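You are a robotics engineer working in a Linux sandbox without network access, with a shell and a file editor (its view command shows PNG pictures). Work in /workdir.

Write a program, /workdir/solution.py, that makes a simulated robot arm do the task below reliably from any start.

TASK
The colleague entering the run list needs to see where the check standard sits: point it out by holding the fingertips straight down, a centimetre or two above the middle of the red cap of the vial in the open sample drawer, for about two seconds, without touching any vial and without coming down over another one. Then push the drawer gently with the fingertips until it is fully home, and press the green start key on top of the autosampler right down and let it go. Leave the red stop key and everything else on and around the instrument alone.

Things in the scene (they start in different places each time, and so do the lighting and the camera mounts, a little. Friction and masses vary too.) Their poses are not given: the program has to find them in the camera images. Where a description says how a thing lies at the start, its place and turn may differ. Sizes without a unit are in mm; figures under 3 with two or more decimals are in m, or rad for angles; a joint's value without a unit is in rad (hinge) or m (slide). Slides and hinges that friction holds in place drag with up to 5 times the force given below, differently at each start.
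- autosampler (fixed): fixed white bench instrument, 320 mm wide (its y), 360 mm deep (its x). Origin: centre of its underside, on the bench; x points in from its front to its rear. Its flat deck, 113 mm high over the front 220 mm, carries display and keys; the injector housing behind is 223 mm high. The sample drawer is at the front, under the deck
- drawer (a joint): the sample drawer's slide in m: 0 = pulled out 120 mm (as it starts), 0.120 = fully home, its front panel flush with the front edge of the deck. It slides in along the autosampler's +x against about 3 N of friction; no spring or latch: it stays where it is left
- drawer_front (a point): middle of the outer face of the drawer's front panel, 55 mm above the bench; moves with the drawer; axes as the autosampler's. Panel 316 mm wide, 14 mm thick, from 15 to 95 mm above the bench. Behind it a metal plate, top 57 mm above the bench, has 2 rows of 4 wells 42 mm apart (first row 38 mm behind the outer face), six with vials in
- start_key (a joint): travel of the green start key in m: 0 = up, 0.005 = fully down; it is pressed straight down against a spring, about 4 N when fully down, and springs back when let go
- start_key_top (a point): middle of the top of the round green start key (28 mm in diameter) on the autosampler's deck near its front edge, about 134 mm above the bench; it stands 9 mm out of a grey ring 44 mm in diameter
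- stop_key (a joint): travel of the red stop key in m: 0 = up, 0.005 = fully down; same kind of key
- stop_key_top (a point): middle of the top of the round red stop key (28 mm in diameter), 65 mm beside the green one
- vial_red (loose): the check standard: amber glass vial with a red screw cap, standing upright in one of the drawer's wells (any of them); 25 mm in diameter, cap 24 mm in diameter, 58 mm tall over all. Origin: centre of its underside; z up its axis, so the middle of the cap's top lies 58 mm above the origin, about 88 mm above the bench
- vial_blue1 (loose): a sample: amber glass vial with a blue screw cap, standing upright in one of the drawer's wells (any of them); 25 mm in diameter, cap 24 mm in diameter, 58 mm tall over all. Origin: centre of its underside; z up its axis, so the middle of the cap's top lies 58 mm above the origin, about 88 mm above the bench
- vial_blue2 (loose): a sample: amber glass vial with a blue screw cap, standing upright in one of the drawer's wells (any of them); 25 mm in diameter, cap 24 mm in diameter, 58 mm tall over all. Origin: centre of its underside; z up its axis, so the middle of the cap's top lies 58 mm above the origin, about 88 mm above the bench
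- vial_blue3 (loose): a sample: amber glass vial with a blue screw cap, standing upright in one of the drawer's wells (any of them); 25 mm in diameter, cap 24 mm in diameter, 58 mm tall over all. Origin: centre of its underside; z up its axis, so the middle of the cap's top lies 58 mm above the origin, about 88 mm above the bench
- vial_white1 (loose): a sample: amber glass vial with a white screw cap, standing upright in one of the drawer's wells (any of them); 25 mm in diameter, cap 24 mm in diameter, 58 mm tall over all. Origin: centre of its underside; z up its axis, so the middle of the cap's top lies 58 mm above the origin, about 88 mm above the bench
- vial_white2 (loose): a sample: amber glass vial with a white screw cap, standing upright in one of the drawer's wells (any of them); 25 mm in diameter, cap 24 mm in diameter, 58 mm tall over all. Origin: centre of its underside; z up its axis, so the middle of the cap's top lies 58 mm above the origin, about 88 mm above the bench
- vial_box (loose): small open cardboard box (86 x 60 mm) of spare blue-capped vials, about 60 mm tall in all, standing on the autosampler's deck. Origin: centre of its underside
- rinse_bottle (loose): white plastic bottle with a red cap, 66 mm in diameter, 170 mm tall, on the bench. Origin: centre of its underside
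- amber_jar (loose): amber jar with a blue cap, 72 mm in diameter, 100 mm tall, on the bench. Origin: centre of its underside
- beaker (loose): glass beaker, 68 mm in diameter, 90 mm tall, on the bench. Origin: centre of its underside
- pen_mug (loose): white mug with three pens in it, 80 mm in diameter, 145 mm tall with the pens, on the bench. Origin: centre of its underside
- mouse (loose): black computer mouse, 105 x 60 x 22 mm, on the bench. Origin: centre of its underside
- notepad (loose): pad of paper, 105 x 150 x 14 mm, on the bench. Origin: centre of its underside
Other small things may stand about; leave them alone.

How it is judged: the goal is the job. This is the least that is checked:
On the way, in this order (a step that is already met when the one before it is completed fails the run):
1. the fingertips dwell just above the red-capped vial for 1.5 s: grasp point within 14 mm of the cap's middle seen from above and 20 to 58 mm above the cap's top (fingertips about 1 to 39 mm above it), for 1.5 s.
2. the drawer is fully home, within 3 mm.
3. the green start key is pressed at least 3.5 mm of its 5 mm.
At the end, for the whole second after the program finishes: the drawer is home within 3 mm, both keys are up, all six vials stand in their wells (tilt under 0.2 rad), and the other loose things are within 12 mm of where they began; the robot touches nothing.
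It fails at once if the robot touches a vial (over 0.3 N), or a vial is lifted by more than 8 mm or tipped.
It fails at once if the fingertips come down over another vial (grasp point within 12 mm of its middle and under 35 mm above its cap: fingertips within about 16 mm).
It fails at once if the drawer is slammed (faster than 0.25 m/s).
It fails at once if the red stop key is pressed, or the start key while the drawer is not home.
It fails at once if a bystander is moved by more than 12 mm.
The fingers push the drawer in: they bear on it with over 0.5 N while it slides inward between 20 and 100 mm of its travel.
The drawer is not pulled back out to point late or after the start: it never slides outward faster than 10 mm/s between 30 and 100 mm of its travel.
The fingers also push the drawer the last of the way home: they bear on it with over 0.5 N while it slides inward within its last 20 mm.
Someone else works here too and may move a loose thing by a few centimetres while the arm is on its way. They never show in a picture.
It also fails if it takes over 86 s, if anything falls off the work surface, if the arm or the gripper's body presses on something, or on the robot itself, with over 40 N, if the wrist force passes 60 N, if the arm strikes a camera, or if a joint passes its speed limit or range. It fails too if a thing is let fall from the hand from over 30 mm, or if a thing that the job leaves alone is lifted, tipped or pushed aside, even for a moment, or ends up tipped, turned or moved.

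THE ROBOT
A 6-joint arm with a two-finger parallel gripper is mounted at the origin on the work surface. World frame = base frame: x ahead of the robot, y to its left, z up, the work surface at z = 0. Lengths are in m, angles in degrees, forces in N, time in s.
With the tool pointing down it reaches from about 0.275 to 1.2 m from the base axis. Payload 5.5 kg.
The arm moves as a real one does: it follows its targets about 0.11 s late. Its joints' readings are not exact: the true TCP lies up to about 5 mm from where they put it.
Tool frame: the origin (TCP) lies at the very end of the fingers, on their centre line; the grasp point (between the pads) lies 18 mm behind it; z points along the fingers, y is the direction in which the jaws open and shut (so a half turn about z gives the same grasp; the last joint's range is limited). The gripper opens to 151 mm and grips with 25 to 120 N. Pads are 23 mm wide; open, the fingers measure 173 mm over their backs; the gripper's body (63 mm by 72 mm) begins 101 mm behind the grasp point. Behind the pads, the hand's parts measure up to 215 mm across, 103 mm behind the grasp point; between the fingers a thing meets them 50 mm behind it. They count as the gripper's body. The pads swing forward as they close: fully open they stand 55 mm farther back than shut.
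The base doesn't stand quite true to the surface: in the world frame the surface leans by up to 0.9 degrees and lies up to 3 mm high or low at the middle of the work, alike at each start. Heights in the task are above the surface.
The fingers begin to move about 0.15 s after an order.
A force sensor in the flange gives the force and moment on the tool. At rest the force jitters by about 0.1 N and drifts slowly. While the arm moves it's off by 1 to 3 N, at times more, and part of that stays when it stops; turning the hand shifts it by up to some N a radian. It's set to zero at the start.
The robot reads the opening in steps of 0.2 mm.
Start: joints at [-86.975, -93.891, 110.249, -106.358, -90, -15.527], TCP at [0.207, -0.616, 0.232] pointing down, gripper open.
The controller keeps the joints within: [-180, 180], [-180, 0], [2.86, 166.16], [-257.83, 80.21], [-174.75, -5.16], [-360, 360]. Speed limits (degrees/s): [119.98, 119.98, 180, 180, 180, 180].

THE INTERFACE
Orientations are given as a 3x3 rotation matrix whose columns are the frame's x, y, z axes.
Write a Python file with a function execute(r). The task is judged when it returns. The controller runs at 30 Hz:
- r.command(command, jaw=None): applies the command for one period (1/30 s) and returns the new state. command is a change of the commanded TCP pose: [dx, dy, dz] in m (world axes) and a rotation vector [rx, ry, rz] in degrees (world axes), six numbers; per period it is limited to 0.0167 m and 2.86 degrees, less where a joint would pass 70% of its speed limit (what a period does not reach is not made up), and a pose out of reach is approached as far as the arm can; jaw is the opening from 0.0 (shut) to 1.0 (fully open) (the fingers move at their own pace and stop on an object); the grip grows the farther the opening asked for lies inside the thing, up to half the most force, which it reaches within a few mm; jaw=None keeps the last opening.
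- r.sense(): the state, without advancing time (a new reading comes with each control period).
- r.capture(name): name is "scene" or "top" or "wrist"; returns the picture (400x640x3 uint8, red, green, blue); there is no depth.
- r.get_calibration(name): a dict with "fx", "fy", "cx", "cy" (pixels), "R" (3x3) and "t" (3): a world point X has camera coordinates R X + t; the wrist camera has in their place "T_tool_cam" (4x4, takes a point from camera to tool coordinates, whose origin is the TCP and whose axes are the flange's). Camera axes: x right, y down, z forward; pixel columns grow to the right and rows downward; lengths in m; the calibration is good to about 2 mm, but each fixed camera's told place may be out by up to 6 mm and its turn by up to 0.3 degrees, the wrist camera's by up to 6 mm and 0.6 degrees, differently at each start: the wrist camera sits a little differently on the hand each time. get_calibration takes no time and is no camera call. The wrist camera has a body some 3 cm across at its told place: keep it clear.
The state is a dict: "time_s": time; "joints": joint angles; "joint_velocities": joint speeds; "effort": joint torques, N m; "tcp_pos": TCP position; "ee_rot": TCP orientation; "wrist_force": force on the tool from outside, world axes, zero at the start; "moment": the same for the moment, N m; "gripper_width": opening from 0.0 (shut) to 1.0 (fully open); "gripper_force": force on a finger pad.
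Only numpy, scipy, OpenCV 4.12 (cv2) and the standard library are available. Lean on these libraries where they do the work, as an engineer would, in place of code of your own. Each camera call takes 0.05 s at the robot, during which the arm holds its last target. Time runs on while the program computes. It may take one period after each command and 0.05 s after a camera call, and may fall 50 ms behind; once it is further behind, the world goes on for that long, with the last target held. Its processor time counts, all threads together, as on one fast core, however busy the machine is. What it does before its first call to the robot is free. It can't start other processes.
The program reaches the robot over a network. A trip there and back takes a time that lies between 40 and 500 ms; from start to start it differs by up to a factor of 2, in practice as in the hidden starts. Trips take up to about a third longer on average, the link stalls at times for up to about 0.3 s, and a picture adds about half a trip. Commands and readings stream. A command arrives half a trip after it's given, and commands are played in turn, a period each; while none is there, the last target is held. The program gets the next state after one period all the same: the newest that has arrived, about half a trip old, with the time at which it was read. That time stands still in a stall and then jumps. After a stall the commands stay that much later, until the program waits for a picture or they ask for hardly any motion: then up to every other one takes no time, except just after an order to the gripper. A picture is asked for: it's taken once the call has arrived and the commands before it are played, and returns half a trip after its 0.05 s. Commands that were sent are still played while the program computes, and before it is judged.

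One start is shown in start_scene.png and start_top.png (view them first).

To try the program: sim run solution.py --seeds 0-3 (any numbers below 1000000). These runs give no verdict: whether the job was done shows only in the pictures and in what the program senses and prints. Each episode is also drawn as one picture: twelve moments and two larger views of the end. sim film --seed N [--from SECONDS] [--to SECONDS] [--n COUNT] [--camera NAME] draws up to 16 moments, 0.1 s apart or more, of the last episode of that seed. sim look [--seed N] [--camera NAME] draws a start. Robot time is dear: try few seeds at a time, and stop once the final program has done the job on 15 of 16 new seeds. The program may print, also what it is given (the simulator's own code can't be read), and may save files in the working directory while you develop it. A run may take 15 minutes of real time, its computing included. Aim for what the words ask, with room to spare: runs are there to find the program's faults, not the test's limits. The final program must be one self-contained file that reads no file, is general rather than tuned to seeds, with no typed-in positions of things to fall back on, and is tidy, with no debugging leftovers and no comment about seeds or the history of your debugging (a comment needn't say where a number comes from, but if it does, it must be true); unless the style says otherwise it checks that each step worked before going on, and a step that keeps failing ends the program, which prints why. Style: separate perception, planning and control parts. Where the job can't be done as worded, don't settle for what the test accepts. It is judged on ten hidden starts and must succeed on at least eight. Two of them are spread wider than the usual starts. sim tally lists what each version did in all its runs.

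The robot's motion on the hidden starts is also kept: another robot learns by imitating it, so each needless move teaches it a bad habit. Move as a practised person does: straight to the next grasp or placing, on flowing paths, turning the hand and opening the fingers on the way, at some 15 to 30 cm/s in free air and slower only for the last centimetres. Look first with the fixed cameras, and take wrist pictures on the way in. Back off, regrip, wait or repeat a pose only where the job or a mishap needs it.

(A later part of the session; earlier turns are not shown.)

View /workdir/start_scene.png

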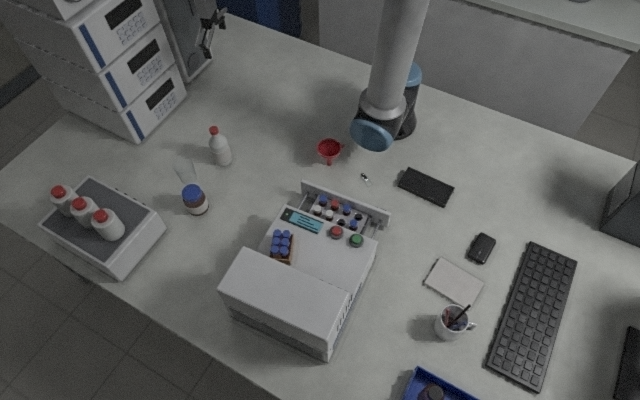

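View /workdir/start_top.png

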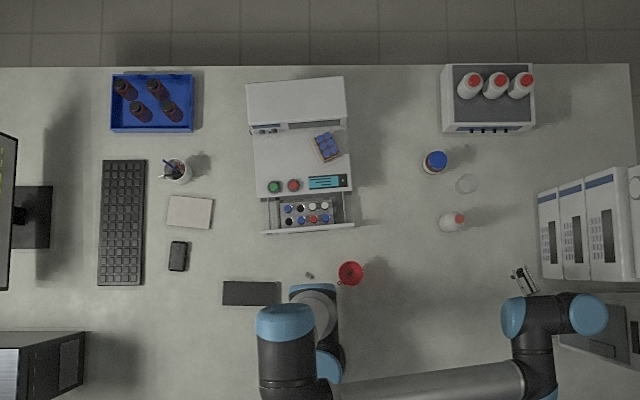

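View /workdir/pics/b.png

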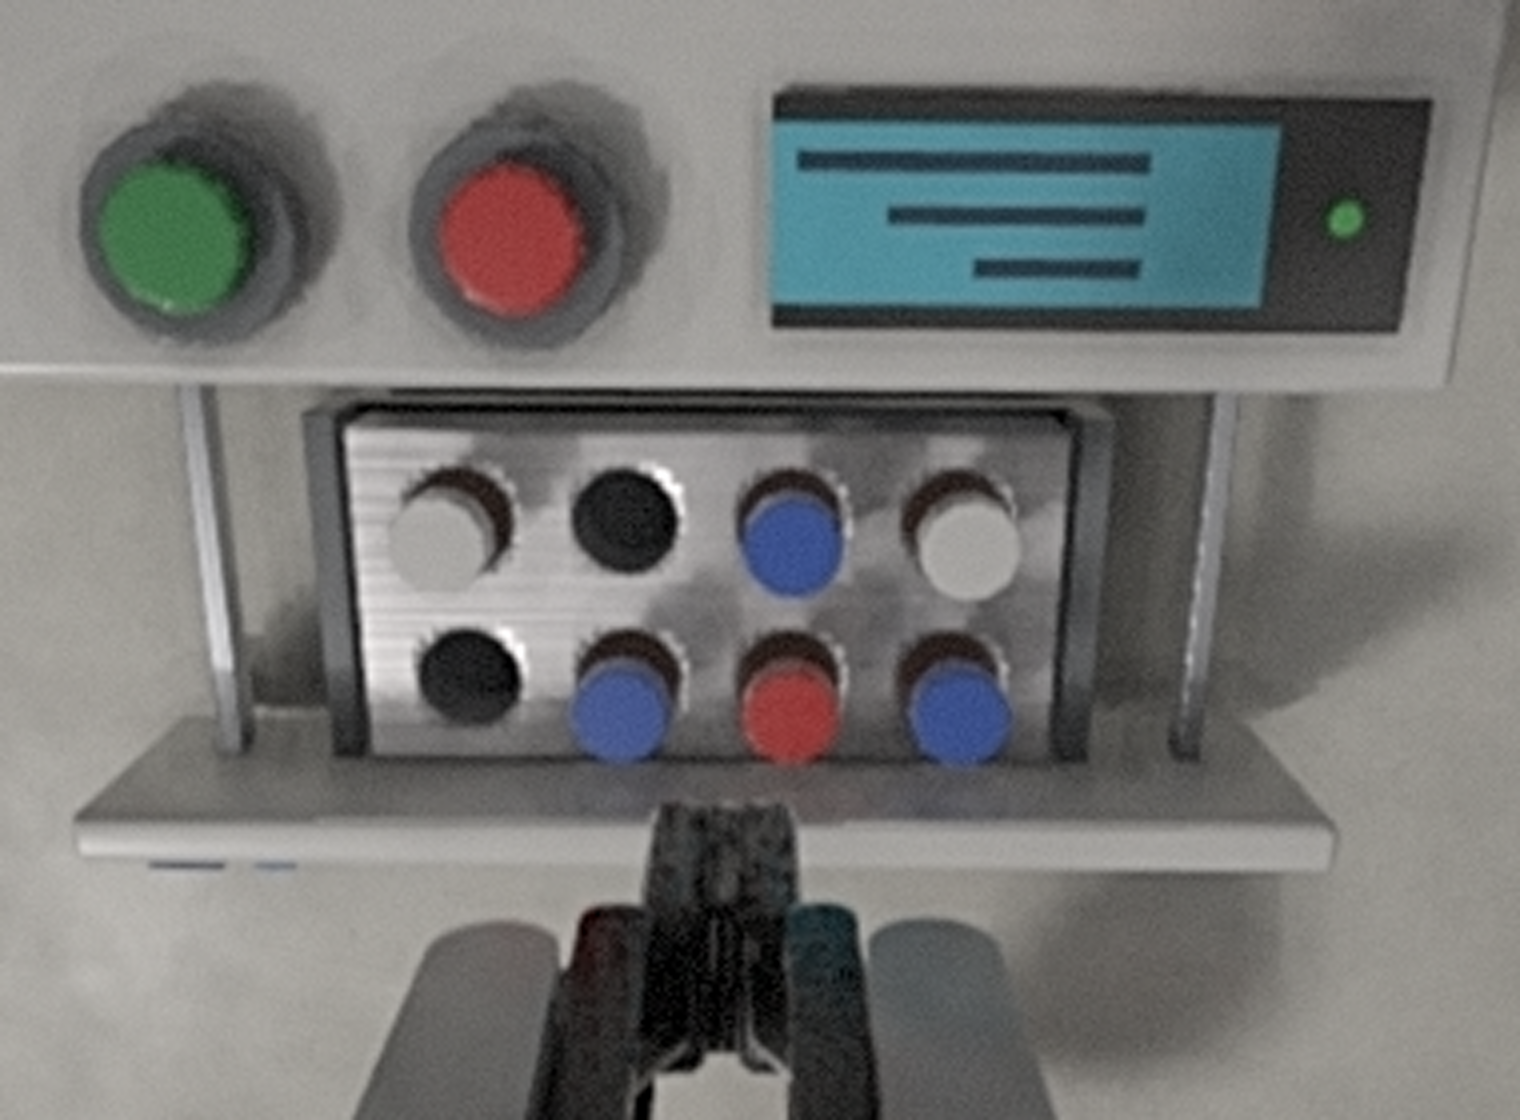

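```bash
cd /workdir; cat > dev/ba.py <<'E'
import cv2,pickle,numpy as np
from scipy.optimize import least_squares
from scipy.spatial.transform import Rotation as Rot
np.set_printoptions(precision=2,suppress=True,linewidth=200)
d=pickle.load(open('data/e00.pkl','rb'));O=d['O'];yaw=d['yaw'];c=d['c_wrist']
def spots(im,ch):
    f=cv2.GaussianBlur(im.astype('f4'),(0,0),.7)
    ex=f[...,ch]-np.delete(f,ch,2).max(2)
    m=(ex>.22*f[...,ch])&(ex>14)
    n,l,st,cc=cv2.connectedComponentsWithStats(m.astype('u1'));out=[]
    for i in range(1,n):
        if st[i,4]<20:continue
        k=(l==i); k&=ex>.5*np.percentile(ex[k],80)
        v,u=np.nonzero(k)
        if u.min()>0 and v.min()>0 and u.max()<639: out.append((u.mean(),v.mean(),len(u)))
    return np.array(out).reshape(-1,3)
L={'g':([.032,.11,.131],1),'r':([.032,.045,.131],0),'led':([.032,-.135,.114],1),'vr':([-.082,-.021,.085],0),'b1':([-.082,.021,.085],2),'b2':([-.082,-.063,.085],2),'b3':([-.04,-.021,.085],2)}
names=list(L)
def proj(P,s,T,f=1,k=0):
    q=(P-s['tcp_pos'])@s['ee_rot'];q=(q-T[:3,3])@T[:3,:3];n=q[:2]/q[2];n=n*(1+k*n@n)
    return f*c['fx']*n+[c['cx'],c['cy']]
Rz=Rot.from_euler('z',yaw).as_matrix()
obs=[]
skip={(2,'b1'),(3,'vr'),(6,'b1'),(6,'vr'),(11,'g'),(12,'g'),(13,'g')}
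for i,(im,s) in enumerate(d['pics']):
    if i in(0,8,9,12):continue
    for j,n in enumerate(names):
        if (i,n) in skip or (i>7 and j>2):continue
        sp=spots(im,L[n][1]);p=proj(O+Rz@L[n][0],s,c['T_tool_cam'])
        if len(sp):
            e=np.linalg.norm(sp[:,:2]-p,axis=1)
            if e.min()<24:obs.append((i,j,sp[e.argmin(),:2]))
for free in (0,1):
  def res(x):
    T=c['T_tool_cam'].copy();T[:3,3]+=x[:3];T[:3,:3]=Rot.from_rotvec(x[3:6]).as_matrix()@T[:3,:3]
    P=x[8:].reshape(-1,3)
    return np.concatenate([proj(O+Rz@P[j],d['pics'][i][1],T,1+x[6]*free,x[7]*free)-p for i,j,p in obs]+[x[:3]/.01,x[6:8]])
  o=least_squares(res,np.r_[np.zeros(8),np.ravel([L[n][0] for n in names])],loss='soft_l1',f_scale=.5,x_scale=.01)
  x=o.x;print('cam',x[:3]*1e3,np.degrees(x[3:6]),x[6:8]*100,'rms',np.sqrt(np.mean(o.fun**2)))
  for n,P in zip(names,x[8:].reshape(-1,3)):print(n,P*1e3)
  print([(i,names[j],*np.round(e,1).tolist()) for (i,j,p),e in zip(obs,o.fun[:-5].reshape(-1,2))])
  T=c['T_tool_cam'].copy();T[:3,3]+=x[:3];T[:3,:3]=Rot.from_rotvec(x[3:6]).as_matrix()@T[:3,:3]
  for TT in (c['T_tool_cam'],T):print('tip',proj(np.array([.0115,0,0]),{'tcp_pos':np.zeros(3),'ee_rot':np.eye(3)},TT))
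im=d['pics'][10][0];print(im[206:218,290:330:2,1])
cv2.imwrite('pics/b.png',np.hstack([cv2.resize(np.clip(d['pics'][k][0][195:400,230:390]*1.6,0,255).astype('u1'),None,fx=5,fy=5,interpolation=cv2.INTER_CUBIC) for k in (1,10)])[...,::-1])
E
python3 dev/ba.py
```

View /workdir/pics/b.png

```text
cam [ 2.26 -3.74  3.22] [-0.39  0.16  0.07] [-0. -0.] rms 0.2660792007750412
g [ 30.35 107.51 130.23]
r [ 29.37  42.28 131.28]
led [  32.56 -123.32  120.01]
vr [-83.9  -13.2   86.52]
b1 [-83.4   28.89  86.23]
b2 [-84.21 -55.43  86.64]
b3 [-41.56 -13.52  87.63]
[(1, 'g', -0.2, -0.1), (1, 'r', -0.3, 0.1), (1, 'led', -0.3, 0.2), (1, 'vr', -0.3, -0.1), (1, 'b1', -0.2, -0.3), (1, 'b2', -0.0, -0.2), (1, 'b3', -0.3, 0.1), (2, 'g', 0.1, -0.1), (2, 'r', -0.0, 0.2), (2, 'led', -0.1, 0.1), (2, 'vr', -0.0, -0.1), (2, 'b2', 0.2, -0.3), (2, 'b3', -0.1, 0.1), (3, 'r', 0.0, 0.1), (3, 'led', -0.3, -0.0), (3, 'b1', 0.1, -0.1), (3, 'b3', 0.0, 0.3), (4, 'g', 0.1, -0.6), (4, 'r', 0.1, -0.0), (4, 'vr', 0.2, 0.2), (4, 'b1', 0.0, 0.3), (4, 'b2', -0.1, -0.3), (4, 'b3', 0.0, 0.3), (5, 'g', -1.0, 1.0), (5, 'r', -0.3, -0.0), (5, 'led', 0.4, -0.4), (5, 'vr', 0.1, 0.0), (5, 'b1', -0.2, 0.2), (5, 'b2', 0.4, 0.5), (5, 'b3', 0.0, -0.2), (6, 'g', 0.4, -0.2), (6, 'r', 0.2, 0.0), (6, 'led', -0.3, -0.1), (6, 'b2', -0.5, 0.1), (6, 'b3', 0.3, -0.3), (7, 'vr', 0.1, -0.0), (7, 'b1', 0.5, -0.0), (7, 'b2', -0.2, 0.1), (10, 'g', -0.1, -0.0), (10, 'r', -0.1, -0.1), (10, 'led', 0.0, -0.1), (11, 'r', 0.2, -0.2), (13, 'r', 0.1, -0.0), (13, 'led', 0.5, 0.3)]
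tip [306.42 204.54]
tip [310.14 211.08]
cam [ 2.05 -3.57  4.35] [-0.37  0.13  0.1 ] [-0.26 -0.7 ] rms 0.2540497124421479
g [ 30.48 107.49 130.16]
r [ 29.36  42.22 131.07]
led [  32.67 -123.29  120.34]
vr [-83.92 -13.22  86.45]
b1 [-83.4   28.86  86.13]
b2 [-84.23 -55.41  86.51]
b3 [-41.58 -13.52  87.56]
[(1, 'g', -0.1, -0.0), (1, 'r', -0.3, 0.1), (1, 'led', -0.3, 0.1), (1, 'vr', -0.2, -0.1), (1, 'b1', -0.2, -0.3), (1, 'b2', 0.0, -0.2), (1, 'b3', -0.3, 0.1), (2, 'g', 0.0, -0.1), (2, 'r', -0.1, 0.2), (2, 'led', -0.1, 0.1), (2, 'vr', 0.0, -0.1), (2, 'b2', 0.2, -0.3), (2, 'b3', -0.1, 0.1), (3, 'r', -0.0, 0.1), (3, 'led', -0.1, 0.1), (3, 'b1', 0.1, -0.1), (3, 'b3', 0.1, 0.3), (4, 'g', 0.1, -0.7), (4, 'r', 0.1, -0.0), (4, 'vr', 0.2, 0.1), (4, 'b1', 0.1, 0.3), (4, 'b2', -0.1, -0.3), (4, 'b3', 0.0, 0.3), (5, 'g', -1.1, 1.0), (5, 'r', -0.3, -0.1), (5, 'led', 0.3, -0.1), (5, 'vr', 0.2, -0.0), (5, 'b1', -0.1, 0.1), (5, 'b2', 0.4, 0.4), (5, 'b3', 0.0, -0.2), (6, 'g', 0.4, -0.1), (6, 'r', 0.1, 0.0), (6, 'led', -0.1, -0.1), (6, 'b2', -0.4, 0.1), (6, 'b3', 0.3, -0.2), (7, 'vr', 0.0, -0.0), (7, 'b1', 0.3, -0.0), (7, 'b2', -0.2, 0.1), (10, 'g', -0.1, -0.1), (10, 'r', -0.2, -0.1), (10, 'led', 0.2, -0.2), (11, 'r', 0.3, -0.2), (13, 'r', 0.2, -0.0), (13, 'led', -0.0, 0.3)]
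tip [306.42 204.54]
tip [310.03 211.27]
[[149 149 147 147 150 148 145 144 146 146 147 147 146 143 143 140 143 144 143 143]
 [147 152 149 150 147 152 146 147 149 141 148 147 150 146 148 141 147 145 143 146]
 [147 153 154 153 151 148 148 151 143 148 147 150 146 149 147 144 143 146 147 149]
 [149 147 155 148 149 151 152 147 155 148 149 151 152 148 146 143 144 142 146 149]
 [151 153 153 120 121 132 130 123 154 137 147 145 144 143 131 127 126 113 135 154]
 [151 153 144  69  67  85  86  72 135 110 115 118 122 113  95  94  87  59 102 150]
 [147 153 125  43  56  58  61  45  93  71  75  63  84  83  60  67  61  43  66 135]
 [153 148  90  55  61  57  59  52  59  45  56  46  53  48  56  69  68  52  47 122]
 [151 148  75  73  70  67  65  54  52  42  59  47  41  46  71  69  66  60  48 114]
 [153 145  65  68  62  71  54  63  48  48  57  47  55  49  69  71  73  64  55 109]
 [153 147  61  64  63  71  57  53  51  33  55  53  57  54  76  64  69  75  59 113]
 [151 143  59  64  61  62  56  49  38  37  54  51  51  44  69  57  56  63  52 109]]
```

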